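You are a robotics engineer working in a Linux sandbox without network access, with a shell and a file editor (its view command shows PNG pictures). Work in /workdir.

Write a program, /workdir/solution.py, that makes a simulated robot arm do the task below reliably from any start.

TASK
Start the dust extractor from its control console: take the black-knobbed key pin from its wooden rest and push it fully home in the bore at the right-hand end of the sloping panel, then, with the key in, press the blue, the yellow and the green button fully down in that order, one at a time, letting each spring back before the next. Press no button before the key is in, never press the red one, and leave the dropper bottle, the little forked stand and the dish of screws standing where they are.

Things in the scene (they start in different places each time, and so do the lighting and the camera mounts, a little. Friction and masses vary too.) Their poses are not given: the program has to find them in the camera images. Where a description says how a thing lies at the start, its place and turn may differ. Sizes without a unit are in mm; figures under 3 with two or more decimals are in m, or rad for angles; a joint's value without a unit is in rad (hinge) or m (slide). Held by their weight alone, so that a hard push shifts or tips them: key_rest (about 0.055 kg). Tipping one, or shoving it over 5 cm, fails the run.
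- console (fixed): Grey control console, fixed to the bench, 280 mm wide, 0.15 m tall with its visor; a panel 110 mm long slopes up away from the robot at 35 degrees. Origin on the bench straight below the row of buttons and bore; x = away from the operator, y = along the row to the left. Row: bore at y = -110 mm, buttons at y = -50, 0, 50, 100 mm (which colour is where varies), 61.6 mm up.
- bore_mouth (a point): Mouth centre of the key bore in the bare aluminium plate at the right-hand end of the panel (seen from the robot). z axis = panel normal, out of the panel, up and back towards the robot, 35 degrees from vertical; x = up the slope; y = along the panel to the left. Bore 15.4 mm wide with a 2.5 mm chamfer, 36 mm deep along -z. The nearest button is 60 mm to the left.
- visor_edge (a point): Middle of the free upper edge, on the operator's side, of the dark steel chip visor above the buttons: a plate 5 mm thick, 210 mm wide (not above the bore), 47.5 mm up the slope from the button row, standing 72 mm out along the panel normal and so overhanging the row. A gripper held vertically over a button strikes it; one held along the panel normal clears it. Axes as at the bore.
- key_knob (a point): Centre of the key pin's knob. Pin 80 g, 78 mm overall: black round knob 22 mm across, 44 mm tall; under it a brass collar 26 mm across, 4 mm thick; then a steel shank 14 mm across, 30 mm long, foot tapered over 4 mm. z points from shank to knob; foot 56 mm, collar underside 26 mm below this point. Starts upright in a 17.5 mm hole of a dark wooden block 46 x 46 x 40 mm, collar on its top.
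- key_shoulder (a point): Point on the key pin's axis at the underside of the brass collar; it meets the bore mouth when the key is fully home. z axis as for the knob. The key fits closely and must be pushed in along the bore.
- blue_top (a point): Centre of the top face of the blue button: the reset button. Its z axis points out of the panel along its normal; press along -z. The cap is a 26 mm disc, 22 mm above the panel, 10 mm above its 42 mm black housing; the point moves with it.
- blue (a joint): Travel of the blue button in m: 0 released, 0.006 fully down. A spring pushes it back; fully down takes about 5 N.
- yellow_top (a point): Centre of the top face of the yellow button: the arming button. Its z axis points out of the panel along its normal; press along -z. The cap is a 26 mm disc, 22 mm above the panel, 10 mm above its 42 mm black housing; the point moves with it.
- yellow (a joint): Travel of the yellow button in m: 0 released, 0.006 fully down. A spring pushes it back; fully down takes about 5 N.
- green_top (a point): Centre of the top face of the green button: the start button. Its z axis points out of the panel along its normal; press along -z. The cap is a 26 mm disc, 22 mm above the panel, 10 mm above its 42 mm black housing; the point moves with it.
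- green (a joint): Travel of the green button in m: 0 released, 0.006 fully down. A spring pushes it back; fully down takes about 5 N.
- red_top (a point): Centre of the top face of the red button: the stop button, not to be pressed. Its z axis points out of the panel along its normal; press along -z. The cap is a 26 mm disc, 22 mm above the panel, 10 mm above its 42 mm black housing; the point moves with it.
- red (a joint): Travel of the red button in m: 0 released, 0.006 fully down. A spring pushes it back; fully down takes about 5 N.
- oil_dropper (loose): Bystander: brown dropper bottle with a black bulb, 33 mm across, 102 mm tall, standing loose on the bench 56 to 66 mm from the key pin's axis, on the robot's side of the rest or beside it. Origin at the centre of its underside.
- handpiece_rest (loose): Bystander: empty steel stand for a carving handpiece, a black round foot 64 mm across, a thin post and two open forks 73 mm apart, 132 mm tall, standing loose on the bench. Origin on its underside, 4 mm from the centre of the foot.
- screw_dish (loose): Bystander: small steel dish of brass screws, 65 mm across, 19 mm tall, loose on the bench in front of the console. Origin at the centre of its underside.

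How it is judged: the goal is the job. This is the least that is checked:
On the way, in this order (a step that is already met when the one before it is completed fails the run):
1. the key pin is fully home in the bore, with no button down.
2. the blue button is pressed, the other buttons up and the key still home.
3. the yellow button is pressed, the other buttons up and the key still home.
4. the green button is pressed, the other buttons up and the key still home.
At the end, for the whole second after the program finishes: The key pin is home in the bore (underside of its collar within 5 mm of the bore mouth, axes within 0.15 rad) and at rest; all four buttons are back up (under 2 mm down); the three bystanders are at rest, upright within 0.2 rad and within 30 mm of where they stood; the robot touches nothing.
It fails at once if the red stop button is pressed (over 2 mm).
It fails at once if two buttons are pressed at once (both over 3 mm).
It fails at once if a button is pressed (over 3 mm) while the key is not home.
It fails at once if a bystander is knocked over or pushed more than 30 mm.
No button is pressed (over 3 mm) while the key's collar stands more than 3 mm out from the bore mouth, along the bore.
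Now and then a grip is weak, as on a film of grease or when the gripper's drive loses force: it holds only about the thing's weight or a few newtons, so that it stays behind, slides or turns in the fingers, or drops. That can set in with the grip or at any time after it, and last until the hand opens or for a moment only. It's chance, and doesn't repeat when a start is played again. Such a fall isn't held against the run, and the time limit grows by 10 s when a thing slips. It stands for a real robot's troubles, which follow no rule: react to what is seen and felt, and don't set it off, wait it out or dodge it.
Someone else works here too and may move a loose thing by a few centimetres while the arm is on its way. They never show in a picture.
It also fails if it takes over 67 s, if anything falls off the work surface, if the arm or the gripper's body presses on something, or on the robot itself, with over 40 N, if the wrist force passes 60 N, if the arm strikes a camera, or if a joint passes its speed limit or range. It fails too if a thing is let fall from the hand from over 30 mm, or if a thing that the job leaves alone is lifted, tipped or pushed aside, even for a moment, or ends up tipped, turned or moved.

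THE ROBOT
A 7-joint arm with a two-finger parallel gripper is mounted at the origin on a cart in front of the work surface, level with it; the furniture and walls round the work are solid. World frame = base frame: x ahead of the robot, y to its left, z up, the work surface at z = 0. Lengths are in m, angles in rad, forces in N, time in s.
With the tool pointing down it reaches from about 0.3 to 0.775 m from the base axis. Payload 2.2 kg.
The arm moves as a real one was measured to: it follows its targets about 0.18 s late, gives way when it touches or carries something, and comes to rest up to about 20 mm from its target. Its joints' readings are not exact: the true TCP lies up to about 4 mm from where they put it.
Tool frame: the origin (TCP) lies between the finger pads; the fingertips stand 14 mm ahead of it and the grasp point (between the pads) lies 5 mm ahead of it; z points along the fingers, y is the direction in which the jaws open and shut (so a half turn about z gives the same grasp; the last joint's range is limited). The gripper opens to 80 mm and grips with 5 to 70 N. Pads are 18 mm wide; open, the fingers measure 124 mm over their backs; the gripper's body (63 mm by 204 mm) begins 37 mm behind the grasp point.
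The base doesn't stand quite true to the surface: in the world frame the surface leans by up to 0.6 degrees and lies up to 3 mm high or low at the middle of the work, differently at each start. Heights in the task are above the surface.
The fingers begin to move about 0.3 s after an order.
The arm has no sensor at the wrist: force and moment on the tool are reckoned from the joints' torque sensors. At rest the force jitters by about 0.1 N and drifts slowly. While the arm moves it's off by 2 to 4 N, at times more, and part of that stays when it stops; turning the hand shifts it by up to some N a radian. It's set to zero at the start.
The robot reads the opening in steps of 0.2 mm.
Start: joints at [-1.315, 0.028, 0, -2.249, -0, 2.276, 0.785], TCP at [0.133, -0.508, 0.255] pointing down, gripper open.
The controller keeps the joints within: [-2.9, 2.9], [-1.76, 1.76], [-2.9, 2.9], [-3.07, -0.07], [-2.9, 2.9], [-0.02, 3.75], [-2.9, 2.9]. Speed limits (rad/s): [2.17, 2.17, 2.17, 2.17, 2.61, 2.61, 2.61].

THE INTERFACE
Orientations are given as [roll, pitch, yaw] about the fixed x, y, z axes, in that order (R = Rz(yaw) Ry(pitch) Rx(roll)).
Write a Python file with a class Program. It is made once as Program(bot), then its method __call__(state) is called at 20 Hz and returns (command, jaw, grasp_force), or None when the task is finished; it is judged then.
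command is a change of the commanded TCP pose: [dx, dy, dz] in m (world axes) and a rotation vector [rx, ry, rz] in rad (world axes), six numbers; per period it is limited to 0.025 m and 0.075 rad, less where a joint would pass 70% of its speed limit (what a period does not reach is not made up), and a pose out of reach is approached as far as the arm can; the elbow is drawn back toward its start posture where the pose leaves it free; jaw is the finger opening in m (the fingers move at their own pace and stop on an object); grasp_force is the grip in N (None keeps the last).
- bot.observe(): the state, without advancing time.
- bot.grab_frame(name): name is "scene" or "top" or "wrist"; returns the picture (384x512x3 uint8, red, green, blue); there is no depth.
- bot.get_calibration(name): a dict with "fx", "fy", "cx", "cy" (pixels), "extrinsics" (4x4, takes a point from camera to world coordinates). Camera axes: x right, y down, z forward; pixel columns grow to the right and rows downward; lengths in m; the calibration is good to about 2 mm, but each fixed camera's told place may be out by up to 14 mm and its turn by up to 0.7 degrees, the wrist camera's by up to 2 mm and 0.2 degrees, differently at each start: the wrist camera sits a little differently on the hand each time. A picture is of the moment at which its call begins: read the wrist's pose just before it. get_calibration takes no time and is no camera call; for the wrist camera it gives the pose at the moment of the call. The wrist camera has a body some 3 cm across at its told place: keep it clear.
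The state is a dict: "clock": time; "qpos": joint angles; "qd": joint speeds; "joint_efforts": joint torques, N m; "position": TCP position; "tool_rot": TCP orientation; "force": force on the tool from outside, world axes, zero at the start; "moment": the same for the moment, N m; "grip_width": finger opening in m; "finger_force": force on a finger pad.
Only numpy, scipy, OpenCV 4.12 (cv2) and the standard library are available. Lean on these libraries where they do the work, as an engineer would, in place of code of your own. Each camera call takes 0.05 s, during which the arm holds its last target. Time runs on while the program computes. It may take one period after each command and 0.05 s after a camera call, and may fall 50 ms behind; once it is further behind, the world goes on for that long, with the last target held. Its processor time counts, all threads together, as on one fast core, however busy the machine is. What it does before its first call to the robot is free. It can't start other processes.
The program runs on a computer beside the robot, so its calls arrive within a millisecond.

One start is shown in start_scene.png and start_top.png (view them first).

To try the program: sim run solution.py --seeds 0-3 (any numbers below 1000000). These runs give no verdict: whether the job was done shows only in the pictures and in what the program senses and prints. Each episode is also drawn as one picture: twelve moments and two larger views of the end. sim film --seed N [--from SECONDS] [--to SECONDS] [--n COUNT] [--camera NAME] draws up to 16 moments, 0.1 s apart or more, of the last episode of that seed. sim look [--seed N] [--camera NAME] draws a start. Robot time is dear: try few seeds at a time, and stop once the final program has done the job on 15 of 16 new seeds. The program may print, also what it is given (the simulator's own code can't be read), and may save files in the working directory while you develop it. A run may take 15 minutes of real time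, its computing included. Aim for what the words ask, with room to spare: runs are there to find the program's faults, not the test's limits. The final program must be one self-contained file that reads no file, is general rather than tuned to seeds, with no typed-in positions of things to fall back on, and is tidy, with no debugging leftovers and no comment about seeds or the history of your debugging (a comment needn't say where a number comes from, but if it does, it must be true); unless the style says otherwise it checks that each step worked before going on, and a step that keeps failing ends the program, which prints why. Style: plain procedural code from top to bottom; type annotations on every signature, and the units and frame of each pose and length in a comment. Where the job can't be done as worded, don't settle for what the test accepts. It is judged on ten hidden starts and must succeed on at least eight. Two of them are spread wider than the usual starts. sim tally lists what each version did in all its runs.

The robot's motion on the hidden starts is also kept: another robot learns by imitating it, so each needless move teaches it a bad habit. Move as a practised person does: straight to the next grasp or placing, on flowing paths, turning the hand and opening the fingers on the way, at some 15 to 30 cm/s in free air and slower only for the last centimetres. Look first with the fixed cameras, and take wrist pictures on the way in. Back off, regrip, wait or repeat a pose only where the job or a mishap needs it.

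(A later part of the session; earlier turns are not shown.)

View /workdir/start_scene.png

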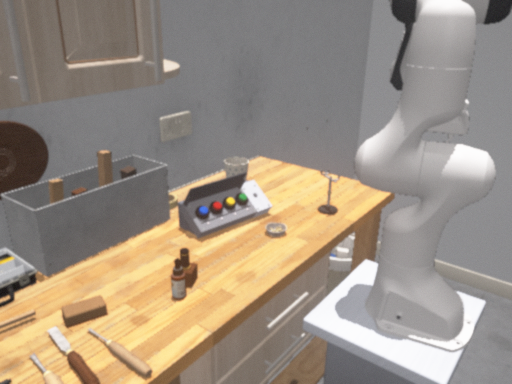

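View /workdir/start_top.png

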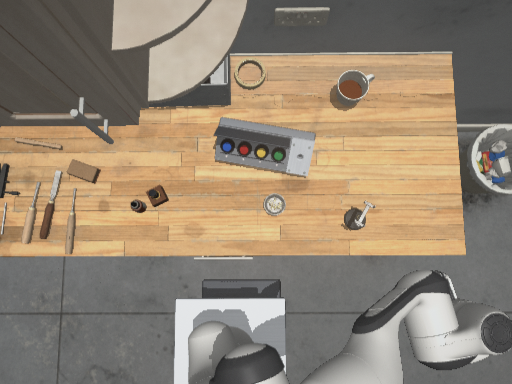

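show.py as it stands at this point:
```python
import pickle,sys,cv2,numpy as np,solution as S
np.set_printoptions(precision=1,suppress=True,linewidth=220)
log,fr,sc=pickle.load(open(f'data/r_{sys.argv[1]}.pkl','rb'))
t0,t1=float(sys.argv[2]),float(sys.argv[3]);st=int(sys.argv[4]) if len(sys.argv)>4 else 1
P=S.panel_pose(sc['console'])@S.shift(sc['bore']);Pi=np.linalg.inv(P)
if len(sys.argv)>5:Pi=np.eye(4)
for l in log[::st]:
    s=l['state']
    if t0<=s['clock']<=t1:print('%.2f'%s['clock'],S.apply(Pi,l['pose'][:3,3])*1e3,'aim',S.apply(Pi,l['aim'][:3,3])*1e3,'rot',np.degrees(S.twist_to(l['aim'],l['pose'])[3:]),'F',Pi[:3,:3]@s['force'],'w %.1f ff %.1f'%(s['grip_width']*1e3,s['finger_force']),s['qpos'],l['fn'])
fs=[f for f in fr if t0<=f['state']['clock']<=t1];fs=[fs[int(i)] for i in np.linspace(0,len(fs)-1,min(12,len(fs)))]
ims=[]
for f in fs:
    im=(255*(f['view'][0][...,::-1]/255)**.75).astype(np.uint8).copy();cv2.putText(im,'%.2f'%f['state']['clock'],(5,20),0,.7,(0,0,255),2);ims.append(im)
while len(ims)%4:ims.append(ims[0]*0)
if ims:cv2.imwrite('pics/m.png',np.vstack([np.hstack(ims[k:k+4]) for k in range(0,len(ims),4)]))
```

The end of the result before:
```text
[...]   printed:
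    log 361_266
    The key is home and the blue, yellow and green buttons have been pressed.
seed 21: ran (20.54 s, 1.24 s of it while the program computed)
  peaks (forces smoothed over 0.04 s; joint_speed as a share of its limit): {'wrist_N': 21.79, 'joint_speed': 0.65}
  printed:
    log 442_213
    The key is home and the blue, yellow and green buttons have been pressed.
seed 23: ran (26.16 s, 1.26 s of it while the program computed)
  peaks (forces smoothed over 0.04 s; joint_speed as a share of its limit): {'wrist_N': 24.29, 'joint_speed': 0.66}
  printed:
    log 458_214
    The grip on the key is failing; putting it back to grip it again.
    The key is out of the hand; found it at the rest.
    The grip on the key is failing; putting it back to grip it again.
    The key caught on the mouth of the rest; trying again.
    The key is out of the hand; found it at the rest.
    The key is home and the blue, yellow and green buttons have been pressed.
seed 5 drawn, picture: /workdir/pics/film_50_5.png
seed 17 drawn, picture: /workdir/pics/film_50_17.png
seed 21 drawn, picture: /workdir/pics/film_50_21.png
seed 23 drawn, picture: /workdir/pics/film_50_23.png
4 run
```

```bash
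cd /workdir && cat > phases.py <<'E'
import pickle,sys,numpy as np,solution as S,itertools
np.set_printoptions(precision=1,suppress=True,linewidth=220)
for n in sys.argv[1:]:
    log,fr,sc=pickle.load(open(f'data/r_{n}.pkl','rb'));print(n)
    for fn,g in itertools.groupby(log,lambda l:l['fn']):
        g=list(g);p=np.array([l['pose'][:3,3] for l in g]);T=g[-1]['state']['clock']-g[0]['state']['clock']+.05
        print('  %5.2f %-50s %.2fs %4.0fmm ff %.0f-%.0f Fmax %.0f'%(g[0]['state']['clock'],fn,T,1e3*np.linalg.norm(np.diff(p,axis=0),axis=1).sum(),min(l['state']['finger_force'] for l in g),max(l['state']['finger_force'] for l in g),max(np.linalg.norm(l['state']['force']) for l in g)))
E
python phases.py 430_132 458_214; python show.py 430_132 7.5 12.5 2
```

```text
430_132
   0.00 seat_key/take_key/glide                            1.56s  243mm ff 0-0 Fmax 5
   1.56 seat_key/take_key                                  2.45s  508mm ff 0-0 Fmax 6
   4.01 seat_key/take_key/descend                          0.50s   38mm ff 0-0 Fmax 6
   4.51 seat_key/take_key/close_jaw                        0.65s   21mm ff 0-0 Fmax 6
   5.16 seat_key/lift_key                                  0.66s   44mm ff 40-40 Fmax 8
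   5.82 seat_key/carry_key                                 1.23s  210mm ff 40-40 Fmax 6
   7.05 seat_key/feed_key                                  1.85s  167mm ff 40-40 Fmax 7
   8.90 seat_key/feed_key/push                             0.25s    5mm ff 40-40 Fmax 7
   9.15 seat_key/feed_key                                  0.05s    0mm ff 40-40 Fmax 19
   9.31 seat_key/feed_key/glide                            0.40s    8mm ff 40-40 Fmax 19
   9.71 seat_key/feed_key                                  1.18s   55mm ff 40-40 Fmax 6
  10.89 seat_key/feed_key/push                             1.25s   35mm ff 40-40 Fmax 17
  12.14 seat_key/feed_key/let_go                           0.55s    1mm ff 0-40 Fmax 22
  12.69 withdraw/glide                                     0.37s    5mm ff 0-0 Fmax 7
  13.07 press                                              2.00s  300mm ff 0-0 Fmax 9
  15.07 press/push                                         0.40s   11mm ff 0-2 Fmax 10
  15.47 press                                              1.65s  132mm ff 0-10 Fmax 25
  17.12 press/push                                         0.40s    8mm ff 0-2 Fmax 10
  17.52 press                                              1.45s   79mm ff 0-9 Fmax 23
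  18.97 press/push                                         0.35s    8mm ff 0-2 Fmax 10
  19.32 press                                              0.25s    1mm ff 2-8 Fmax 20
  19.57 glide                                              0.40s   38mm ff 0-2 Fmax 7
  19.97                                                    0.05s    0mm ff 0-0 Fmax 6
458_214
   0.00 seat_key/take_key/glide                            1.67s  270mm ff 0-0 Fmax 5
   1.67 seat_key/take_key                                  2.70s  573mm ff 0-0 Fmax 9
   4.37 seat_key/take_key/descend                          0.45s   31mm ff 0-0 Fmax 9
   4.82 seat_key/take_key/close_jaw                        0.65s   22mm ff 0-1 Fmax 9
   5.47 seat_key/lift_key                                  0.05s    0mm ff 40-40 Fmax 9
   5.62 seat_key/put_back_key/feed_key/push                0.51s    8mm ff 6-40 Fmax 10
   6.12 seat_key/put_back_key/feed_key/let_go              0.55s    1mm ff 0-40 Fmax 16
   6.67 seat_key/relocate_key                              0.35s    2mm ff 0-0 Fmax 7
   7.03 seat_key/take_key/descend                          0.23s    0mm ff 0-0 Fmax 7
   7.26 seat_key/take_key/close_jaw                        0.65s    5mm ff 0-0 Fmax 7
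   7.91 seat_key/lift_key                                  0.15s    0mm ff 40-40 Fmax 7
   8.16 seat_key/put_back_key/feed_key/push                0.60s   41mm ff 0-4 Fmax 9
   8.76 seat_key/put_back_key/feed_key                     0.05s    0mm ff 3-3 Fmax 12
   8.91 seat_key/put_back_key/feed_key/glide               0.40s    8mm ff 0-5 Fmax 14
   9.31 seat_key/relocate_key                              0.75s   29mm ff 0-0 Fmax 9
  10.06 seat_key/take_key                                  0.33s    3mm ff 0-0 Fmax 8
  10.38 seat_key/take_key/descend                          0.45s   41mm ff 0-0 Fmax 9
  10.83 seat_key/take_key/close_jaw                        0.65s    8mm ff 0-0 Fmax 7
  11.48 seat_key/lift_key                                  0.45s   15mm ff 40-40 Fmax 8
  11.98 seat_key/carry_key                                 1.96s  369mm ff 40-40 Fmax 12
  13.94 seat_key/feed_key                                  1.75s  161mm ff 40-40 Fmax 10
  15.69 seat_key/feed_key/push                             1.10s   34mm ff 40-40 Fmax 23
  16.79 seat_key/feed_key/let_go                           0.50s    1mm ff 0-40 Fmax 31
  17.29 withdraw/glide                                     0.37s    5mm ff 0-0 Fmax 8
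  17.66 press                                              1.95s  255mm ff 0-0 Fmax 10
  19.61 press/push                                         0.40s   12mm ff 0-2 Fmax 11
  20.01 press                                              1.35s   89mm ff 0-9 Fmax 23
  21.36 press/push                                         0.50s   12mm ff 0-2 Fmax 11
  21.86 press                                              1.85s  188mm ff 0-9 Fmax 22
  23.71 press/push                                         0.50s   10mm ff 0-6 Fmax 16
  24.21 press                                              0.25s    1mm ff 3-9 Fmax 24
  24.46 glide                                              0.40s   38mm ff 0-2 Fmax 11
  24.86                                                    0.05s    0mm ff 0-0 Fmax 7
7.63 [ -2.3  15.1 149.7] aim [ -0.7   2.9 117. ] rot [ 2.   3.8 -5.5] F [-4.2 -3.4  0.1] w 21.1 ff 40.0 [-0.2 -0.1 -0.1 -2.8 -0.1  3.1  0.7] seat_key/feed_key
7.73 [ -6.6  11.  141.5] aim [ -0.6   1.9 102.5] rot [ 1.6  3.7 -4.8] F [-4.3 -3.7  0.5] w 21.1 ff 40.0 [-0.2 -0.  -0.1 -2.8 -0.   3.1  0.6] seat_key/feed_key
7.95 [ -5.    9.5 127.5] aim [ 0.5  3.  82.2] rot [ 0.6  1.7 -2. ] F [-5.8 -3.9  1.2] w 21.1 ff 40.0 [-0.2  0.   0.  -2.7  0.3  3.2  0.4] seat_key/feed_key
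8.05 [ -2.7  11.6 120.8] aim [ 0.5  3.  76.5] rot [ 0.5  1.8 -1.5] F [-4.9 -3.6  1.2] w 21.1 ff 40.0 [-0.2  0.1  0.  -2.7  0.3  3.2  0.3] seat_key/feed_key
8.28 [ 1.9 11.  97.9] aim [ 0.4  3.  74.9] rot [ 0.3  1.2 -1.5] F [-4.3 -2.9  1.1] w 21.1 ff 40.0 [-0.3  0.1  0.1 -2.7  0.3  3.3  0.3] seat_key/feed_key
8.38 [ 0.   8.5 89.7] aim [ 0.1  3.  74. ] rot [ 0.3  1.3 -1.6] F [-3.1 -3.6  0.4] w 21.1 ff 40.0 [-0.3  0.2  0.2 -2.7  0.3  3.3  0.3] seat_key/feed_key
8.60 [-2.3  2.1 77.4] aim [ 0.6  3.3 67.2] rot [ 0.   0.2 -0.8] F [-2.9 -2.4  0.4] w 21.1 ff 40.0 [-0.4  0.2  0.3 -2.6  0.3  3.3  0.3] seat_key/feed_key
8.70 [-2.7 -0.1 74. ] aim [ 0.6  3.3 67.9] rot [ 0.1  0.2 -0.7] F [-3.2 -3.8  1. ] w 21.1 ff 40.0 [-0.5  0.3  0.3 -2.6  0.3  3.3  0.3] seat_key/feed_key
8.80 [-0.2  1.2 70.5] aim [ 0.6  3.3 65.4] rot [ 0.2  0.1 -0.4] F [-3.9 -3.9  1. ] w 21.1 ff 40.0 [-0.5  0.3  0.3 -2.6  0.2  3.3  0.3] seat_key/feed_key
8.90 [ 1.8  3.  68.9] aim [ 0.6  3.3 61.9] rot [ 0.2 -0.   0. ] F [-4.2 -5.1  1. ] w 21.1 ff 40.0 [-0.5  0.3  0.3 -2.6  0.2  3.3  0.3] seat_key/feed_key/push
9.00 [ 2.8  4.5 67.3] aim [ 0.6  3.2 58.4] rot [ 0.1 -0.   0.3] F [-4.3 -5.   1.2] w 21.1 ff 40.0 [-0.4  0.3  0.3 -2.6  0.2  3.3  0.3] seat_key/feed_key/push
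9.10 [ 2.8  4.9 64.4] aim [ 0.6  3.2 54.9] rot [-0.  -0.1  0.5] F [-3.7 -4.   1.7] w 21.1 ff 40.0 [-0.4  0.3  0.3 -2.6  0.2  3.3  0.3] seat_key/feed_key/push
9.31 [ 3.   4.9 63.3] aim [ 2.9  4.8 65.6] rot [-0.2 -0.   0.1] F [-5.1 -1.7 18.6] w 21.1 ff 40.0 [-0.4  0.3  0.2 -2.6  0.2  3.3  0.3] seat_key/feed_key/glide
9.41 [ 3.1  5.  63.4] aim [ 2.9  4.9 74.6] rot [-0.2 -0.   0.2] F [-4.7 -2.6 13.3] w 21.1 ff 40.0 [-0.4  0.3  0.2 -2.6  0.2  3.3  0.3] seat_key/feed_key/glide
9.51 [ 2.8  5.1 64.3] aim [ 2.9  4.9 83.6] rot [-0.1 -0.   0.1] F [-2.8 -3.8  0.6] w 21.1 ff 40.0 [-0.4  0.3  0.2 -2.6  0.2  3.3  0.3] seat_key/feed_key/glide
9.61 [ 3.1  4.9 68. ] aim [ 2.9  4.9 92.6] rot [ 0.1 -0.3 -0.1] F [-2.6 -3.4 -0.2] w 21.1 ff 40.0 [-0.4  0.3  0.3 -2.6  0.2  3.3  0.3] seat_key/feed_key/glide
9.71 [ 3.8  4.4 74.8] aim [ 2.5  4.6 96.3] rot [ 0.4 -0.5 -0.1] F [-2.5 -2.9 -1.3] w 21.1 ff 40.0 [-0.5  0.3  0.3 -2.6  0.2  3.3  0.4] seat_key/feed_key
9.81 [ 4.9  2.5 88.4] aim [-0.9  2.6 87. ] rot [ 0.1 -0.1  0.4] F [-2.8 -1.9 -1.1] w 21.1 ff 40.0 [-0.5  0.2  0.3 -2.6  0.2  3.3  0.4] seat_key/feed_key
10.02 [ 4.1  2.  94.2] aim [-0.   3.1 77.6] rot [-0.1  0.1  0.1] F [-2.3 -3.8 -0.9] w 21.1 ff 40.0 [-0.5  0.2  0.3 -2.7  0.2  3.3  0.4] seat_key/feed_key
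10.12 [-0.8  3.  88.8] aim [ 1.3  3.  73.6] rot [-0.2 -0.2  0.1] F [-2.2 -3.6 -0.9] w 21.1 ff 40.0 [-0.5  0.2  0.3 -2.7  0.2  3.3  0.4] seat_key/feed_key
10.34 [-6.   4.6 77.2] aim [ 0.5  3.  73. ] rot [-0.1  0.3  0.2] F [-2.8 -3.9 -0.2] w 21.1 ff 40.0 [-0.4  0.2  0.2 -2.7  0.2  3.3  0.4] seat_key/feed_key
10.44 [-5.8  4.  73.2] aim [ 0.6  3.  72.7] rot [-0.   0.4  0.1] F [-3.8 -3.  -0.4] w 21.1 ff 40.0 [-0.4  0.3  0.2 -2.6  0.2  3.3  0.4] seat_key/feed_key
10.54 [-2.5  2.8 72. ] aim [ 0.6  3.  70.5] rot [-0.1  0.1  0. ] F [-4.6 -2.4 -1.3] w 21.1 ff 40.0 [-0.4  0.3  0.2 -2.6  0.2  3.3  0.4] seat_key/feed_key
10.64 [ 0.7  2.  72. ] aim [ 0.6  3.  67. ] rot [-0.2 -0.2 -0. ] F [-4.9 -3.1 -1.1] w 21.1 ff 40.0 [-0.4  0.3  0.2 -2.6  0.2  3.3  0.4] seat_key/feed_key
10.74 [ 2.4  2.  71.5] aim [ 0.6  3.  63.5] rot [-0.2 -0.3 -0. ] F [-4.3 -3.5 -0.5] w 21.1 ff 40.0 [-0.4  0.3  0.2 -2.6  0.1  3.3  0.4] seat_key/feed_key
10.84 [ 2.5  2.8 69.6] aim [ 0.6  3.  60. ] rot [-0.2 -0.2 -0. ] F [-3.9 -3.3  0.9] w 21.1 ff 40.0 [-0.4  0.3  0.2 -2.6  0.1  3.3  0.4] seat_key/feed_key
10.94 [ 1.5  3.6 66.5] aim [ 0.6  3.  56.5] rot [-0.  0. -0.] F [-2.8 -3.9  1. ] w 21.1 ff 40.0 [-0.4  0.3  0.2 -2.6  0.1  3.3  0.4] seat_key/feed_key/push
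11.04 [ 0.3  3.9 62.6] aim [ 0.6  3.  53. ] rot [ 0.1  0.2 -0. ] F [-2.7 -3.8  0.9] w 21.1 ff 40.0 [-0.4  0.3  0.2 -2.6  0.1  3.3  0.4] seat_key/feed_key/push
11.14 [ 0.   2.7 59. ] aim [ 0.6  3.  49.5] rot [ 0.1  0.3 -0.1] F [-3.2 -3.6  0.5] w 21.1 ff 40.0 [-0.4  0.3  0.2 -2.6  0.1  3.3  0.4] seat_key/feed_key/push
11.24 [ 0.1  2.  55.2] aim [ 0.6  2.9 46. ] rot [ 0.1  0.2 -0.1] F [-2.7 -4.   0.1] w 21.1 ff 40.0 [-0.4  0.3  0.2 -2.6  0.1  3.3  0.4] seat_key/feed_key/push
11.34 [ 0.3  2.6 51.4] aim [ 0.6  2.9 42.5] rot [ 0.1  0.1 -0.1] F [-3.3 -3.9 -0.5] w 21.1 ff 40.0 [-0.4  0.3  0.2 -2.6  0.1  3.4  0.4] seat_key/feed_key/push
11.44 [-0.   2.9 47.7] aim [ 0.6  2.9 39. ] rot [ 0.1  0.1 -0.1] F [-3.3 -3.6 -0.3] w 21.1 ff 40.0 [-0.4  0.3  0.2 -2.6  0.1  3.4  0.4] seat_key/feed_key/push
11.54 [-0.1  3.  44.3] aim [ 0.6  2.9 35.5] rot [ 0.   0.1 -0.1] F [-3.5 -3.6 -0.1] w 21.1 ff 40.0 [-0.4  0.4  0.2 -2.6  0.1  3.4  0.4] seat_key/feed_key/push
11.64 [ 0.2  2.8 41. ] aim [ 0.6  2.9 32. ] rot [ 0.   0.1 -0. ] F [-3.8 -3.3  0.8] w 21.1 ff 40.0 [-0.4  0.4  0.2 -2.6  0.1  3.4  0.4] seat_key/feed_key/push
11.74 [ 0.2  2.8 37.7] aim [ 0.6  2.9 28.5] rot [ 0.   0.1 -0. ] F [-4.4 -3.6  1. ] w 21.1 ff 40.0 [-0.4  0.4  0.2 -2.5  0.1  3.4  0.4] seat_key/feed_key/push
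11.84 [ 0.3  2.7 34.6] aim [ 0.6  2.9 25. ] rot [-0.   0.  -0.1] F [-5.9 -4.1 11.7] w 21.1 ff 40.0 [-0.4  0.4  0.2 -2.5  0.1  3.4  0.4] seat_key/feed_key/push
11.94 [ 0.4  2.4 34.3] aim [ 0.6  2.9 21.5] rot [-0.1 -0.  -0.1] F [-7.7 -3.  13.2] w 21.1 ff 40.0 [-0.4  0.4  0.1 -2.5  0.1  3.4  0.4] seat_key/feed_key/push
12.04 [ 0.4  2.4 34.2] aim [ 0.6  2.9 18. ] rot [-0.2 -0.  -0.1] F [-7.7 -2.9 14.6] w 21.1 ff 40.0 [-0.4  0.4  0.1 -2.5  0.1  3.4  0.4] seat_key/feed_key/push
12.14 [ 0.4  2.4 34.1] aim [ 0.4  2.4 34.1] rot [0. 0. 0.] F [-7.9 -3.  16.8] w 21.1 ff 40.0 [-0.3  0.4  0.1 -2.5  0.1  3.4  0.4] seat_key/feed_key/let_go
12.34 [ 0.5  2.5 34. ] aim [ 0.4  2.4 34.1] rot [-0. -0. -0.] F [-8.9 -2.9 20.3] w 21.1 ff 40.0 [-0.3  0.4  0.1 -2.5  0.1  3.4  0.5] seat_key/feed_key/let_go
12.44 [ 0.5  2.5 34.1] aim [ 0.4  2.4 34.1] rot [-0. -0. -0.] F [-8.1 -3.7 13.5] w 21.1 ff 40.0 [-0.3  0.4  0.1 -2.5  0.1  3.4  0.5] seat_key/feed_key/let_go
```

```bash
cd /workdir && python show.py 458_214 5.2 11.9 1 w | cut -c1-120,155-; python phases.py 442_213 361_266
```

View /workdir/pics/m.png

```text
5.22 [453.9 221.9  77.7] aim [452.4 223.2  75.9] rot [-0.1  0.1 -0.4] F [-6.2  5.5  1.4] w 41.8 ff 0.0 [ 0.1  0.4  0.3 -key/close_jaw
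5.27 [454.3 222.4  77.9] aim [452.4 223.2  75.9] rot [-0.2 -0.  -0.3] F [-6.1  5.3  1.3] w 37.2 ff 0.0 [ 0.1  0.4  0.3 -key/close_jaw
5.32 [454.4 223.   78. ] aim [452.4 223.2  75.9] rot [-0.2 -0.1 -0.2] F [-6.   5.8  1.1] w 32.2 ff 0.0 [ 0.1  0.4  0.3 -key/close_jaw
5.37 [454.3 223.4  77.9] aim [452.4 223.2  75.9] rot [-0.3 -0.1 -0.1] F [-5.9  5.5  1. ] w 27.2 ff 0.0 [ 0.1  0.4  0.3 -key/close_jaw
5.42 [454.  223.6  77.7] aim [452.4 223.2  75.9] rot [-0.4 -0.1 -0.1] F [-6.2  6.1  0.8] w 22.2 ff 0.7 [ 0.1  0.4  0.3 -key/close_jaw
5.47 [454.1 223.9  77.6] aim [452.4 223.2  84.9] rot [-0.4 -0.1 -0.1] F [-6.5  4.7  3.6] w 21.1 ff 40.0 [ 0.1  0.4  0.3 _key
5.62 [454.3 224.   77.6] aim [452.7 223.3  85. ] rot [-0.4 -0.3 -0.1] F [-6.2  5.5  2.7] w 21.3 ff 30.0 [ 0.1  0.4  0.3 back_key/feed_key/push
5.78 [455.3 224.5  79.8] aim [453.1 223.5  81.8] rot [-0.1 -0.7 -0. ] F [-6.3  6.6 -0.9] w 21.8 ff 6.2 [ 0.1  0.4  0.3 -ack_key/feed_key/push
5.83 [456.  224.6  81.4] aim [453.3 223.6  80.1] rot [-0. -1.  0.] F [-5.7  7.1 -1.5] w 21.1 ff 40.0 [ 0.1  0.4  0.3 -2.k_key/feed_key/push
5.88 [456.3 224.7  82.5] aim [453.4 223.7  78.4] rot [ 0.  -1.1  0. ] F [-5.6  7.8 -1.5] w 21.1 ff 40.0 [ 0.1  0.4  0.3 back_key/feed_key/push
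5.92 [456.  224.6  82.7] aim [453.5 223.7  76.7] rot [ 0.1 -1.1  0. ] F [-5.5  7.9 -1.5] w 21.1 ff 40.0 [ 0.1  0.4  0.3 back_key/feed_key/push
5.97 [455.5 224.1  82.3] aim [453.6 223.8  75. ] rot [ 0.1 -1.   0. ] F [-5.7  7.9 -1.5] w 21.1 ff 40.0 [ 0.1  0.4  0.3 back_key/feed_key/push
6.03 [455.1 223.5  81.8] aim [453.7 223.8  73.3] rot [ 0.1 -0.9  0. ] F [-5.3  7.9 -0.9] w 21.1 ff 40.0 [ 0.1  0.4  0.3 back_key/feed_key/push
6.08 [454.8 223.1  80.8] aim [453.8 223.9  71.5] rot [ 0.  -0.8  0. ] F [-5.2  7.3 -0.1] w 21.1 ff 40.0 [ 0.2  0.4  0.3 back_key/feed_key/push
6.12 [454.7 223.4  79.8] aim [454.7 223.4  79.8] rot [0. 0. 0.] F [-8.3  5.5 12.7] w 21.1 ff 40.0 [ 0.2  0.4  0.3 -2.3 -ey/feed_key/let_go
6.28 [454.9 223.7  79.8] aim [454.7 223.4  79.8] rot [ 0. -0. -0.] F [-6.5  5.5  6.2] w 21.1 ff 40.0 [ 0.2  0.4  0.3 -2.k_key/feed_key/let_go
6.33 [455.1 223.8  79.8] aim [454.7 223.4  79.8] rot [ 0. -0. -0.] F [-6.4  5.5  5. ] w 21.1 ff 40.0 [ 0.2  0.4  0.3 -2.k_key/feed_key/let_go
6.38 [455.2 223.9  79.9] aim [454.7 223.4  79.8] rot [ 0. -0. -0.] F [-5.5  5.6  1.6] w 21.1 ff 40.0 [ 0.2  0.4  0.3 -2.k_key/feed_key/let_go
6.42 [455.2 223.9  79.9] aim [454.7 223.4  79.8] rot [ 0.1  0.  -0.1] F [-5.8  5.3  3.2] w 21.1 ff 40.0 [ 0.2  0.4  0.3 back_key/feed_key/let_go
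6.47 [455.2 223.9  79.9] aim [454.7 223.4  79.8] rot [ 0.1  0.  -0.1] F [-6.  5.  4.] w 21.1 ff 40.0 [ 0.2  0.4  0.3 -2.k_key/feed_key/let_go
6.53 [455.3 224.   79.9] aim [454.7 223.4  79.8] rot [ 0.1  0.1 -0.1] F [-6.   4.8  4.3] w 21.1 ff 40.0 [ 0.2  0.4  0.3 back_key/feed_key/let_go
6.58 [455.2 224.1  79.8] aim [454.7 223.4  79.8] rot [ 0.1  0.1 -0.1] F [-5.4  5.4  0.6] w 23.4 ff 0.0 [ 0.2  0.4  0.2 -ack_key/feed_key/let_go
6.62 [455.  224.2  79.6] aim [454.7 223.4  79.8] rot [ 0.1  0.1 -0.2] F [-5.1  5.1  0.8] w 27.5 ff 0.0 [ 0.2  0.4  0.2 -ack_key/feed_key/let_go
6.67 [454.8 224.4  79.5] aim [454.7 223.4  79.8] rot [ 0.   0.2 -0.2] F [-5.4  5.   1. ] w 32.0 ff 0.0 [ 0.2  0.4  0.2 -ate_key
6.72 [454.6 224.6  79.3] aim [454.7 223.4  79.8] rot [ 0.   0.2 -0.2] F [-5.3  5.   0.7] w 35.9 ff 0.0 [ 0.2  0.4  0.2 -ate_key
6.78 [454.4 224.7  79.2] aim [454.7 223.4  79.8] rot [ 0.   0.2 -0.1] F [-5.4  4.8  0.7] w 37.2 ff 0.0 [ 0.2  0.4  0.2 -ate_key
6.83 [454.4 224.7  79. ] aim [454.7 223.4  79.8] rot [ 0.   0.2 -0.1] F [-5.4  4.8  0.7] w 37.7 ff 0.0 [ 0.2  0.4  0.2 -ate_key
6.88 [454.4 224.5  78.9] aim [454.7 223.4  79.8] rot [ 0.   0.2 -0. ] F [-5.6  4.9  0.4] w 37.9 ff 0.0 [ 0.2  0.4  0.2 -ate_key
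6.92 [454.4 224.2  78.7] aim [454.7 223.4  79.8] rot [-0.   0.2 -0. ] F [-5.6  4.8  0.5] w 37.9 ff 0.0 [ 0.2  0.4  0.2 -ate_key
6.97 [454.5 224.   78.6] aim [454.7 223.4  79.8] rot [-0.   0.2  0. ] F [-5.4  4.8  0.5] w 37.9 ff 0.0 [ 0.2  0.4  0.2 -ate_key
7.03 [454.6 223.4  78.3] aim [451.  223.8  78.3] rot [ 0.4  0.8 -0.1] F [-5.5  4.8  0.3] w 40.2 ff 0.0 [ 0.2  0.4  0.2 -key/descend
7.21 [454.6 223.2  78.1] aim [453.1 223.6  77.3] rot [ 0.1  0.5 -0. ] F [-5.4  4.9  0.5] w 47.7 ff 0.0 [ 0.2  0.4  0.2 -key/descend
7.26 [454.5 223.3  78. ] aim [452.7 223.6  76.6] rot [ 0.2  0.5 -0. ] F [-5.2  4.8  0.6] w 47.9 ff 0.0 [ 0.2  0.4  0.2 -key/close_jaw
7.31 [454.4 223.4  77.9] aim [452.5 223.6  76.3] rot [0.1 0.5 0. ] F [-4.8  4.5  0.4] w 47.9 ff 0.0 [ 0.2  0.4  0.2 -2.3/close_jaw
7.36 [454.1 223.7  77.8] aim [452.4 223.6  76.1] rot [0.1 0.5 0.1] F [-4.8  4.7  0.7] w 47.9 ff 0.0 [ 0.2  0.4  0.2 -2.3/close_jaw
7.41 [453.8 224.1  77.6] aim [452.4 223.6  76. ] rot [0.  0.5 0.2] F [-4.7  4.4  0.5] w 47.9 ff 0.0 [ 0.2  0.4  0.2 -2.3/close_jaw
7.46 [453.6 224.5  77.5] aim [452.3 223.6  76. ] rot [-0.1  0.5  0.3] F [-4.9  4.   0.3] w 47.9 ff 0.0 [ 0.2  0.4  0.2 -key/close_jaw
7.51 [453.2 224.8  77.3] aim [452.3 223.6  75.9] rot [-0.1  0.5  0.4] F [-4.7  4.2  0.6] w 47.9 ff 0.0 [ 0.2  0.4  0.2 -key/close_jaw
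7.56 [452.9 225.1  77.1] aim [452.3 223.6  75.9] rot [-0.2  0.5  0.4] F [-4.8  4.   0.4] w 47.9 ff 0.0 [ 0.2  0.4  0.2 -key/close_jaw
7.61 [452.8 225.2  76.9] aim [452.3 223.6  75.9] rot [-0.2  0.5  0.4] F [-4.7  4.1  0.5] w 45.9 ff 0.0 [ 0.2  0.4  0.2 -key/close_jaw
7.66 [452.8 225.1  76.7] aim [452.3 223.6  75.9] rot [-0.2  0.4  0.4] F [-4.6  4.3  0.7] w 41.8 ff 0.0 [ 0.2  0.4  0.2 -key/close_jaw
7.71 [453.  224.8  76.5] aim [452.3 223.6  75.9] rot [-0.2  0.4  0.3] F [-4.5  4.4  1.2] w 37.2 ff 0.0 [ 0.2  0.4  0.2 -key/close_jaw
7.76 [453.1 224.5  76.3] aim [452.3 223.6  75.9] rot [-0.2  0.3  0.1] F [-4.8  4.8  1.2] w 32.2 ff 0.0 [ 0.2  0.4  0.2 -key/close_jaw
7.81 [453.2 224.   76.1] aim [452.3 223.6  75.9] rot [-0.2  0.3  0. ] F [-4.6  4.7  0.8] w 27.2 ff 0.0 [ 0.2  0.4  0.2 -key/close_jaw
7.86 [453.3 223.7  75.9] aim [452.3 223.6  75.9] rot [-0.2  0.3 -0.1] F [-4.9  4.8  1.1] w 22.2 ff 0.0 [ 0.3  0.4  0.2 -key/close_jaw
7.91 [453.4 223.6  75.9] aim [452.3 223.6  84.9] rot [-0.2  0.2 -0.2] F [-4.9  5.2  1.6] w 21.1 ff 40.0 [ 0.3  0.4  0.2 _key
8.01 [453.4 223.6  76. ] aim [452.3 223.6 100.9] rot [-0.2  0.2 -0.2] F [-5.   4.9  1.8] w 21.1 ff 40.0 [ 0.3  0.4  0.2 _key
8.16 [453.4 223.9  79.1] aim [452.4 223.8 108. ] rot [-0.1 -0.2 -0.3] F [-5.3  5.  -0.5] w 21.8 ff 3.7 [ 0.3  0.4  0.2 -ack_key/feed_key/push
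8.21 [453.7 224.   81.9] aim [452.4 223.8 109.2] rot [-0.1 -0.5 -0.4] F [-5.4  5.2 -1.8] w 21.8 ff 3.4 [ 0.3  0.4  0.2 -ack_key/feed_key/push
8.26 [453.7 223.9  86.1] aim [452.4 223.9 108.2] rot [-0.1 -0.7 -0.4] F [-4.6  4.6 -1.8] w 21.8 ff 3.4 [ 0.3  0.4  0.2 -ack_key/feed_key/push
8.31 [453.6 223.9  92.1] aim [452.5 224.  106.6] rot [-0.  -0.8 -0.4] F [-5.1  5.1 -2.1] w 21.8 ff 3.4 [ 0.3  0.4  0.2 -ack_key/feed_key/push
8.36 [453.7 223.9  99. ] aim [452.5 224.1 104.9] rot [ 0.  -0.8 -0.3] F [-5.7  5.2 -0.9] w 21.6 ff 3.4 [ 0.3  0.3  0.2 -ack_key/feed_key/push
8.41 [453.7 224.  105.2] aim [452.5 224.1 103.2] rot [ 0.1 -0.8 -0.2] F [-4.9  4.3 -1.1] w 18.4 ff 0.0 [ 0.3  0.3  0.2 -ack_key/feed_key/push
8.46 [453.9 224.1 109.9] aim [452.6 224.2 101.5] rot [ 0.1 -0.9 -0.1] F [-4.   5.5 -0.4] w 8.4 ff 0.0 [ 0.3  0.3  0.2 -2ck_key/feed_key/push
8.51 [454.1 224.4 112.2] aim [452.6 224.3  99.8] rot [ 0.2 -1.1 -0. ] F [-3.3  6.1 -0.5] w 3.0 ff 0.0 [ 0.3  0.3  0.2 -2ck_key/feed_key/push
8.56 [453.9 224.6 112.1] aim [452.6 224.3  98.1] rot [ 0.2 -1.1  0. ] F [-3.2  6.1 -0.8] w 1.1 ff 0.0 [ 0.3  0.3  0.2 -2ck_key/feed_key/push
8.61 [453.1 224.4 110.6] aim [452.7 224.4  96.4] rot [ 0.1 -1.   0.1] F [-3.   6.5  0.3] w 0.5 ff 0.0 [ 0.3  0.3  0.2 -2ck_key/feed_key/push
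8.66 [452.  224.1 108. ] aim [452.7 224.4  94.6] rot [ 0.  -0.8  0.1] F [-3.7  7.1  1.4] w 0.5 ff 0.0 [ 0.3  0.3  0.2 -2ck_key/feed_key/push
8.71 [450.6 223.5 104.8] aim [452.7 224.5  92.9] rot [-0.1 -0.5  0.1] F [-4.1  7.3  1.7] w 0.5 ff 0.3 [ 0.3  0.3  0.2 -2ck_key/feed_key/push
8.76 [451.4 223.7 104.2] aim [451.4 223.7 104.2] rot [0. 0. 0.] F [-4.6  7.   8.4] w 0.5 ff 3.4 [ 0.3  0.3  0.2 -2.3  0./feed_key
8.91 [451.3 223.7 104.1] aim [451.4 223.7 106.5] rot [ 0.  0. -0.] F [-6.1  6.3 10.7] w 0.5 ff 5.3 [ 0.3  0.3  0.2 -2.3 key/feed_key/glide
8.96 [451.3 223.7 104.1] aim [451.4 223.7 111. ] rot [ 0.  0. -0.] F [-6.1  6.1 10.7] w 0.5 ff 5.5 [ 0.3  0.3  0.2 -2.3 key/feed_key/glide
9.01 [451.5 223.8 104.4] aim [451.4 223.7 115.5] rot [ 0.  -0.  -0.1] F [-5.2  6.6  6. ] w 0.5 ff 3.0 [ 0.3  0.3  0.2 -2ck_key/feed_key/glide
9.06 [451.6 223.8 104.7] aim [451.4 223.7 120. ] rot [ 0.  -0.  -0.1] F [-4.7  6.9  2.3] w 0.5 ff 1.4 [ 0.3  0.3  0.2 -2ck_key/feed_key/glide
9.11 [451.3 223.6 105.2] aim [451.4 223.7 124.5] rot [ 0.   0.1 -0.1] F [-3.8  7.5 -0.7] w 0.5 ff 0.0 [ 0.3  0.3  0.2 -2ck_key/feed_key/glide
9.16 [450.8 223.4 106.3] aim [451.4 223.7 129. ] rot [-0.1  0.2 -0.1] F [-4.5  7.4 -2. ] w 0.5 ff 0.0 [ 0.3  0.3  0.2 -2ck_key/feed_key/glide
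9.21 [450.3 223.2 108.3] aim [451.4 223.7 133.5] rot [-0.1  0.4 -0.1] F [-4.2  7.3 -2.5] w 0.5 ff 0.0 [ 0.3  0.3  0.2 -2ck_key/feed_key/glide
9.26 [450.  223.1 111.4] aim [451.4 223.7 136.3] rot [-0.1  0.4 -0.2] F [-4.2  6.5 -2.9] w 0.5 ff 0.0 [ 0.3  0.3  0.2 -2ck_key/feed_key/glide
9.31 [450.  223.1 115.5] aim [451.4 223.7 139.2] rot [-0.1  0.5 -0.2] F [-4.4  6.5 -2. ] w 0.5 ff 0.0 [ 0.3  0.3  0.2 -2te_key
9.36 [450.2 223.2 120.4] aim [451.4 223.7 140.6] rot [-0.1  0.4 -0.2] F [-5.6  6.5 -2. ] w 0.5 ff 0.0 [ 0.3  0.3  0.2 -2te_key
9.41 [450.5 223.4 125.8] aim [451.4 223.7 141.4] rot [-0.1  0.3 -0.2] F [-4.9  6.1 -1.5] w 0.5 ff 0.0 [ 0.3  0.3  0.1 -2te_key
9.46 [450.8 223.6 131. ] aim [451.4 223.7 141.7] rot [-0.   0.2 -0.2] F [-4.9  5.3 -1.1] w 0.5 ff 0.0 [ 0.3  0.3  0.1 -2te_key
9.51 [451.  223.8 135.8] aim [451.4 223.7 141.9] rot [-0.   0.  -0.1] F [-5.6  5.6 -1.1] w 0.5 ff 0.0 [ 0.3  0.3  0.1 -2te_key
9.56 [451.2 224.  139.5] aim [451.4 223.7 142. ] rot [-0.  -0.1 -0.1] F [-5.2  6.1 -0.5] w 0.5 ff 0.0 [ 0.3  0.2  0.1 -2te_key
9.61 [451.4 224.2 142.1] aim [451.4 223.7 142. ] rot [-0.  -0.2 -0.1] F [-5.8  4.9 -0.2] w 0.5 ff 0.0 [ 0.3  0.2  0.1 -2te_key
9.66 [451.5 224.3 143.3] aim [451.4 223.7 142.1] rot [-0.  -0.3 -0. ] F [-6.3  5.1 -0.3] w 2.7 ff 0.0 [ 0.3  0.2  0.1 -2te_key
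9.71 [451.5 224.4 143.4] aim [451.4 223.7 142.1] rot [-0.  -0.3 -0. ] F [-6.3  5.1 -1.1] w 6.6 ff 0.0 [ 0.3  0.2  0.1 -2te_key
9.76 [451.4 224.2 143.3] aim [451.4 223.7 142.1] rot [-0.1 -0.3  0. ] F [-6.3  5.2 -0.7] w 11.3 ff 0.0 [ 0.3  0.2  0.1 -ate_key
9.81 [451.5 224.1 143.2] aim [451.4 223.7 142.1] rot [-0.1 -0.3  0. ] F [-6.2  5.3 -0.7] w 16.1 ff 0.0 [ 0.3  0.2  0.1 -ate_key
9.86 [451.5 223.9 143.2] aim [451.4 223.7 142.1] rot [-0.1 -0.3  0. ] F [-6.2  5.3 -0.4] w 21.1 ff 0.0 [ 0.3  0.2  0.1 -ate_key
9.91 [451.6 223.7 143.2] aim [451.4 223.7 142.1] rot [-0.1 -0.3  0. ] F [-6.2  5.3 -0.5] w 26.1 ff 0.0 [ 0.3  0.2  0.1 -ate_key
9.96 [451.7 223.6 143.1] aim [451.4 223.7 142.1] rot [-0.1 -0.3  0. ] F [-6.2  5.4 -0.5] w 31.1 ff 0.0 [ 0.3  0.2  0.1 -ate_key
10.01 [451.7 223.4 142.9] aim [451.4 223.7 142.1] rot [-0.1 -0.2 -0. ] F [-5.9  5.5 -0.5] w 36.1 ff 0.0 [ 0.3  0.2  0.1 cate_key
10.06 [451.5 223.3 142.3] aim [453.2 223.1 133.6] rot [ 0.1  0.3 -0. ] F [-5.7  5.8 -0.5] w 41.1 ff 0.0 [ 0.3  0.2  0.1 _key
10.23 [451.1 223.4 141.5] aim [453.7 222.9 124.3] rot [ 0.1  0.6 -0. ] F [-4.9  5.7  0.5] w 47.9 ff 0.0 [ 0.3  0.2  0.1 _key
10.28 [451.  223.4 141.2] aim [453.6 222.9 119.8] rot [ 0.1  0.6 -0. ] F [-4.7  5.6  1.1] w 47.9 ff 0.0 [ 0.3  0.2  0.1 _key
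10.33 [450.8 223.3 139.8] aim [453.6 222.9 115.3] rot [ 0.1  0.6 -0. ] F [-4.7  5.1  1.8] w 47.9 ff 0.0 [ 0.3  0.2  0.1 _key
10.38 [451.6 223.4 131.5] aim [453.1 222.9 106.3] rot [ 0.1  0.5 -0.1] F [-5.1  6.   2.3] w 47.9 ff 0.0 [ 0.3  0.3  0.1 _key/descend
10.48 [451.9 223.5 125.1] aim [453.  222.9 101.8] rot [ 0.1  0.5 -0.2] F [-4.1  7.1  1.3] w 47.9 ff 0.0 [ 0.3  0.3  0.1 _key/descend
10.53 [451.9 223.4 118.4] aim [453.  222.9  97.3] rot [ 0.1  0.5 -0.2] F [-5.   5.6  2. ] w 47.9 ff 0.0 [ 0.3  0.3  0.1 _key/descend
10.58 [451.8 223.2 111.7] aim [453.  222.9  92.8] rot [ 0.   0.5 -0.2] F [-5.6  5.3  1.3] w 47.9 ff 0.0 [ 0.3  0.3  0.1 _key/descend
10.63 [451.7 223.  105.3] aim [453.  222.9  88.3] rot [ 0.   0.5 -0.2] F [-5.2  5.2  1.5] w 47.9 ff 0.0 [ 0.3  0.3  0.1 _key/descend
10.68 [451.6 222.7  99.5] aim [453.  222.9  83.8] rot [ 0.   0.5 -0.2] F [-5.3  5.6  1.3] w 47.9 ff 0.0 [ 0.3  0.3  0.1 _key/descend
10.73 [451.5 222.4  94.7] aim [453.  222.9  79.9] rot [ 0.   0.5 -0.2] F [-6.4  5.5  1.1] w 47.9 ff 0.0 [ 0.3  0.3  0.1 _key/descend
10.78 [451.5 222.2  90.8] aim [453.  222.9  77.9] rot [ 0.   0.5 -0.2] F [-6.2  4.9  0.9] w 47.9 ff 0.0 [ 0.3  0.4  0.1 _key/descend
10.83 [451.6 222.1  87.7] aim [453.  222.9  76.9] rot [ 0.   0.4 -0.1] F [-5.6  4.8  0.2] w 47.9 ff 0.0 [ 0.3  0.4  0.1 _key/close_jaw
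10.88 [451.7 222.1  85.2] aim [453.  222.9  76.4] rot [ 0.   0.3 -0.1] F [-4.6  4.4  1. ] w 47.9 ff 0.0 [ 0.3  0.4  0.1 _key/close_jaw
10.93 [451.8 222.1  83.2] aim [453.  222.9  76.2] rot [ 0.1  0.2 -0.1] F [-5.   5.1  0.8] w 47.9 ff 0.0 [ 0.3  0.4  0.1 _key/close_jaw
10.98 [451.9 222.2  81.9] aim [453.  222.9  76. ] rot [ 0.1  0.2 -0.1] F [-4.3  4.9  0.1] w 47.9 ff 0.0 [ 0.3  0.4  0.1 _key/close_jaw
11.03 [451.9 222.4  81.1] aim [453.  222.9  76. ] rot [ 0.1  0.1 -0.1] F [-4.3  5.   0.7] w 47.9 ff 0.0 [ 0.3  0.4  0.1 _key/close_jaw
11.08 [451.9 222.5  80.8] aim [453.  222.9  75.9] rot [ 0.   0.1 -0.1] F [-4.3  4.7  0.6] w 47.9 ff 0.0 [ 0.3  0.4  0.1 _key/close_jaw
11.13 [451.9 222.6  80.8] aim [453.  222.9  75.9] rot [ 0.   0.1 -0. ] F [-4.4  4.7  0.8] w 47.9 ff 0.0 [ 0.3  0.4  0.1 _key/close_jaw
11.18 [451.9 222.6  80.8] aim [453.  222.9  75.9] rot [ 0.   0.1 -0. ] F [-4.5  4.7  0.8] w 45.9 ff 0.0 [ 0.3  0.4  0.1 _key/close_jaw
11.23 [451.9 222.6  80.8] aim [453.  222.9  75.9] rot [ 0.   0.1 -0. ] F [-4.3  4.7  0.9] w 41.8 ff 0.0 [ 0.3  0.4  0.1 _key/close_jaw
11.28 [452.  222.5  80.8] aim [453.  222.9  75.9] rot [ 0.   0.1 -0. ] F [-4.5  4.7  1. ] w 37.2 ff 0.0 [ 0.3  0.4  0.1 _key/close_jaw
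11.33 [452.  222.5  80.7] aim [453.  222.9  75.9] rot [-0.   0.1 -0. ] F [-4.5  4.6  1. ] w 32.2 ff 0.0 [ 0.3  0.4  0.1 _key/close_jaw
11.38 [452.  222.4  80.6] aim [453.  222.9  75.9] rot [-0.   0.1 -0. ] F [-4.4  4.7  1.1] w 27.2 ff 0.0 [ 0.3  0.4  0.1 _key/close_jaw
11.43 [452.1 222.4  80.4] aim [453.  222.9  75.9] rot [-0.  0. -0.] F [-4.8  5.3  1.5] w 22.2 ff 0.5 [ 0.3  0.4  0.1 -2.y/close_jaw
11.48 [452.2 222.4  80.3] aim [453.  222.9  84.9] rot [-0.  0. -0.] F [-4.8  4.7  3.1] w 21.1 ff 40.0 [ 0.3  0.4  0.1 -2ey
11.58 [452.2 222.4  80.4] aim [453.  222.9 100.9] rot [-0.  0. -0.] F [-4.9  4.5  3.9] w 21.1 ff 40.0 [ 0.3  0.4  0.1 -2ey
11.73 [452.4 222.5  80.7] aim [453.  222.9 116.9] rot [-0. -0. -0.] F [-4.4  4.8 -0.4] w 21.1 ff 40.0 [ 0.3  0.4  0.1 -2ey
11.78 [452.6 222.5  81. ] aim [453.  222.9 124.9] rot [-0.  -0.1 -0. ] F [-4.6  4.6 -1.3] w 21.1 ff 40.0 [ 0.3  0.4  0.1t_key
11.83 [453.1 222.7  82.9] aim [453.  222.9 132.9] rot [ 0.  -0.1 -0. ] F [-4.6  5.  -2.9] w 21.1 ff 40.0 [ 0.3  0.4  0.1t_key
11.88 [453.9 223.   95.6] aim [453.  222.9 148.9] rot [-0.   0.   0.1] F [-4.3  5.1 -3.8] w 21.1 ff 40.0 [ 0.3  0.4  0.1t_key
442_213
   0.00 seat_key/take_key/glide                            1.71s  282mm ff 0-0 Fmax 4
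   1.71 seat_key/take_key                                  2.85s  536mm ff 0-0 Fmax 4
   4.56 seat_key/take_key/descend                          0.45s   32mm ff 0-0 Fmax 4
   5.01 seat_key/take_key/close_jaw                        0.65s   21mm ff 0-0 Fmax 3
   5.66 seat_key/lift_key                                  0.66s   49mm ff 40-40 Fmax 4
   6.32 seat_key/carry_key                                 2.20s  378mm ff 40-40 Fmax 5
   8.52 seat_key/feed_key                                  1.87s  164mm ff 40-40 Fmax 4
  10.39 seat_key/feed_key/push                             1.05s   35mm ff 40-40 Fmax 15
  11.44 seat_key/feed_key/let_go                           0.55s    1mm ff 0-40 Fmax 24
  11.99 withdraw/glide                                     0.35s    6mm ff 0-0 Fmax 4
  12.34 press                                              1.85s  249mm ff 0-0 Fmax 4
  14.19 press/push                                         0.45s   12mm ff 0-2 Fmax 6
  14.64 press                                              1.35s   88mm ff 0-11 Fmax 20
  15.99 press/push                                         0.50s   14mm ff 0-2 Fmax 6
  16.49 press                                              1.60s  135mm ff 0-10 Fmax 21
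  18.09 press/push                                         0.50s   11mm ff 0-2 Fmax 5
  18.59 press                                              0.25s    1mm ff 2-9 Fmax 19
  18.84 glide                                              0.40s   38mm ff 0-2 Fmax 3
  19.24                                                    0.05s    0mm ff 0-0 Fmax 3
361_266
   0.00 seat_key/take_key                                  2.87s  402mm ff 0-0 Fmax 5
   2.87 seat_key/take_key/descend                          0.45s   36mm ff 0-0 Fmax 4
   3.32 seat_key/take_key/close_jaw                        0.65s   20mm ff 0-1 Fmax 6
   3.97 seat_key/lift_key                                  0.67s   47mm ff 40-40 Fmax 5
   4.63 seat_key/carry_key                                 0.77s   99mm ff 40-40 Fmax 5
   5.51 seat_key/feed_key                                  2.16s  139mm ff 40-40 Fmax 5
   7.67 seat_key/feed_key/push                             1.10s   35mm ff 40-40 Fmax 16
   8.77 seat_key/feed_key/let_go                           0.55s    1mm ff 0-40 Fmax 21
   9.32 withdraw/glide                                     0.35s    5mm ff 0-0 Fmax 4
   9.67 press                                              2.05s  299mm ff 0-0 Fmax 6
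  11.72 press/push                                         0.45s   11mm ff 0-2 Fmax 6
  12.17 press                                              1.40s   83mm ff 0-11 Fmax 23
  13.57 press/push                                         0.45s   12mm ff 0-4 Fmax 9
  14.02 press                                              1.60s  133mm ff 0-10 Fmax 22
  15.62 press/push                                         0.50s   11mm ff 0-2 Fmax 8
  16.12 press                                              0.25s    1mm ff 2-9 Fmax 21
  16.37 glide                                              0.40s   39mm ff 0-2 Fmax 5
  16.77                                                    0.05s    0mm ff 0-0 Fmax 2
```

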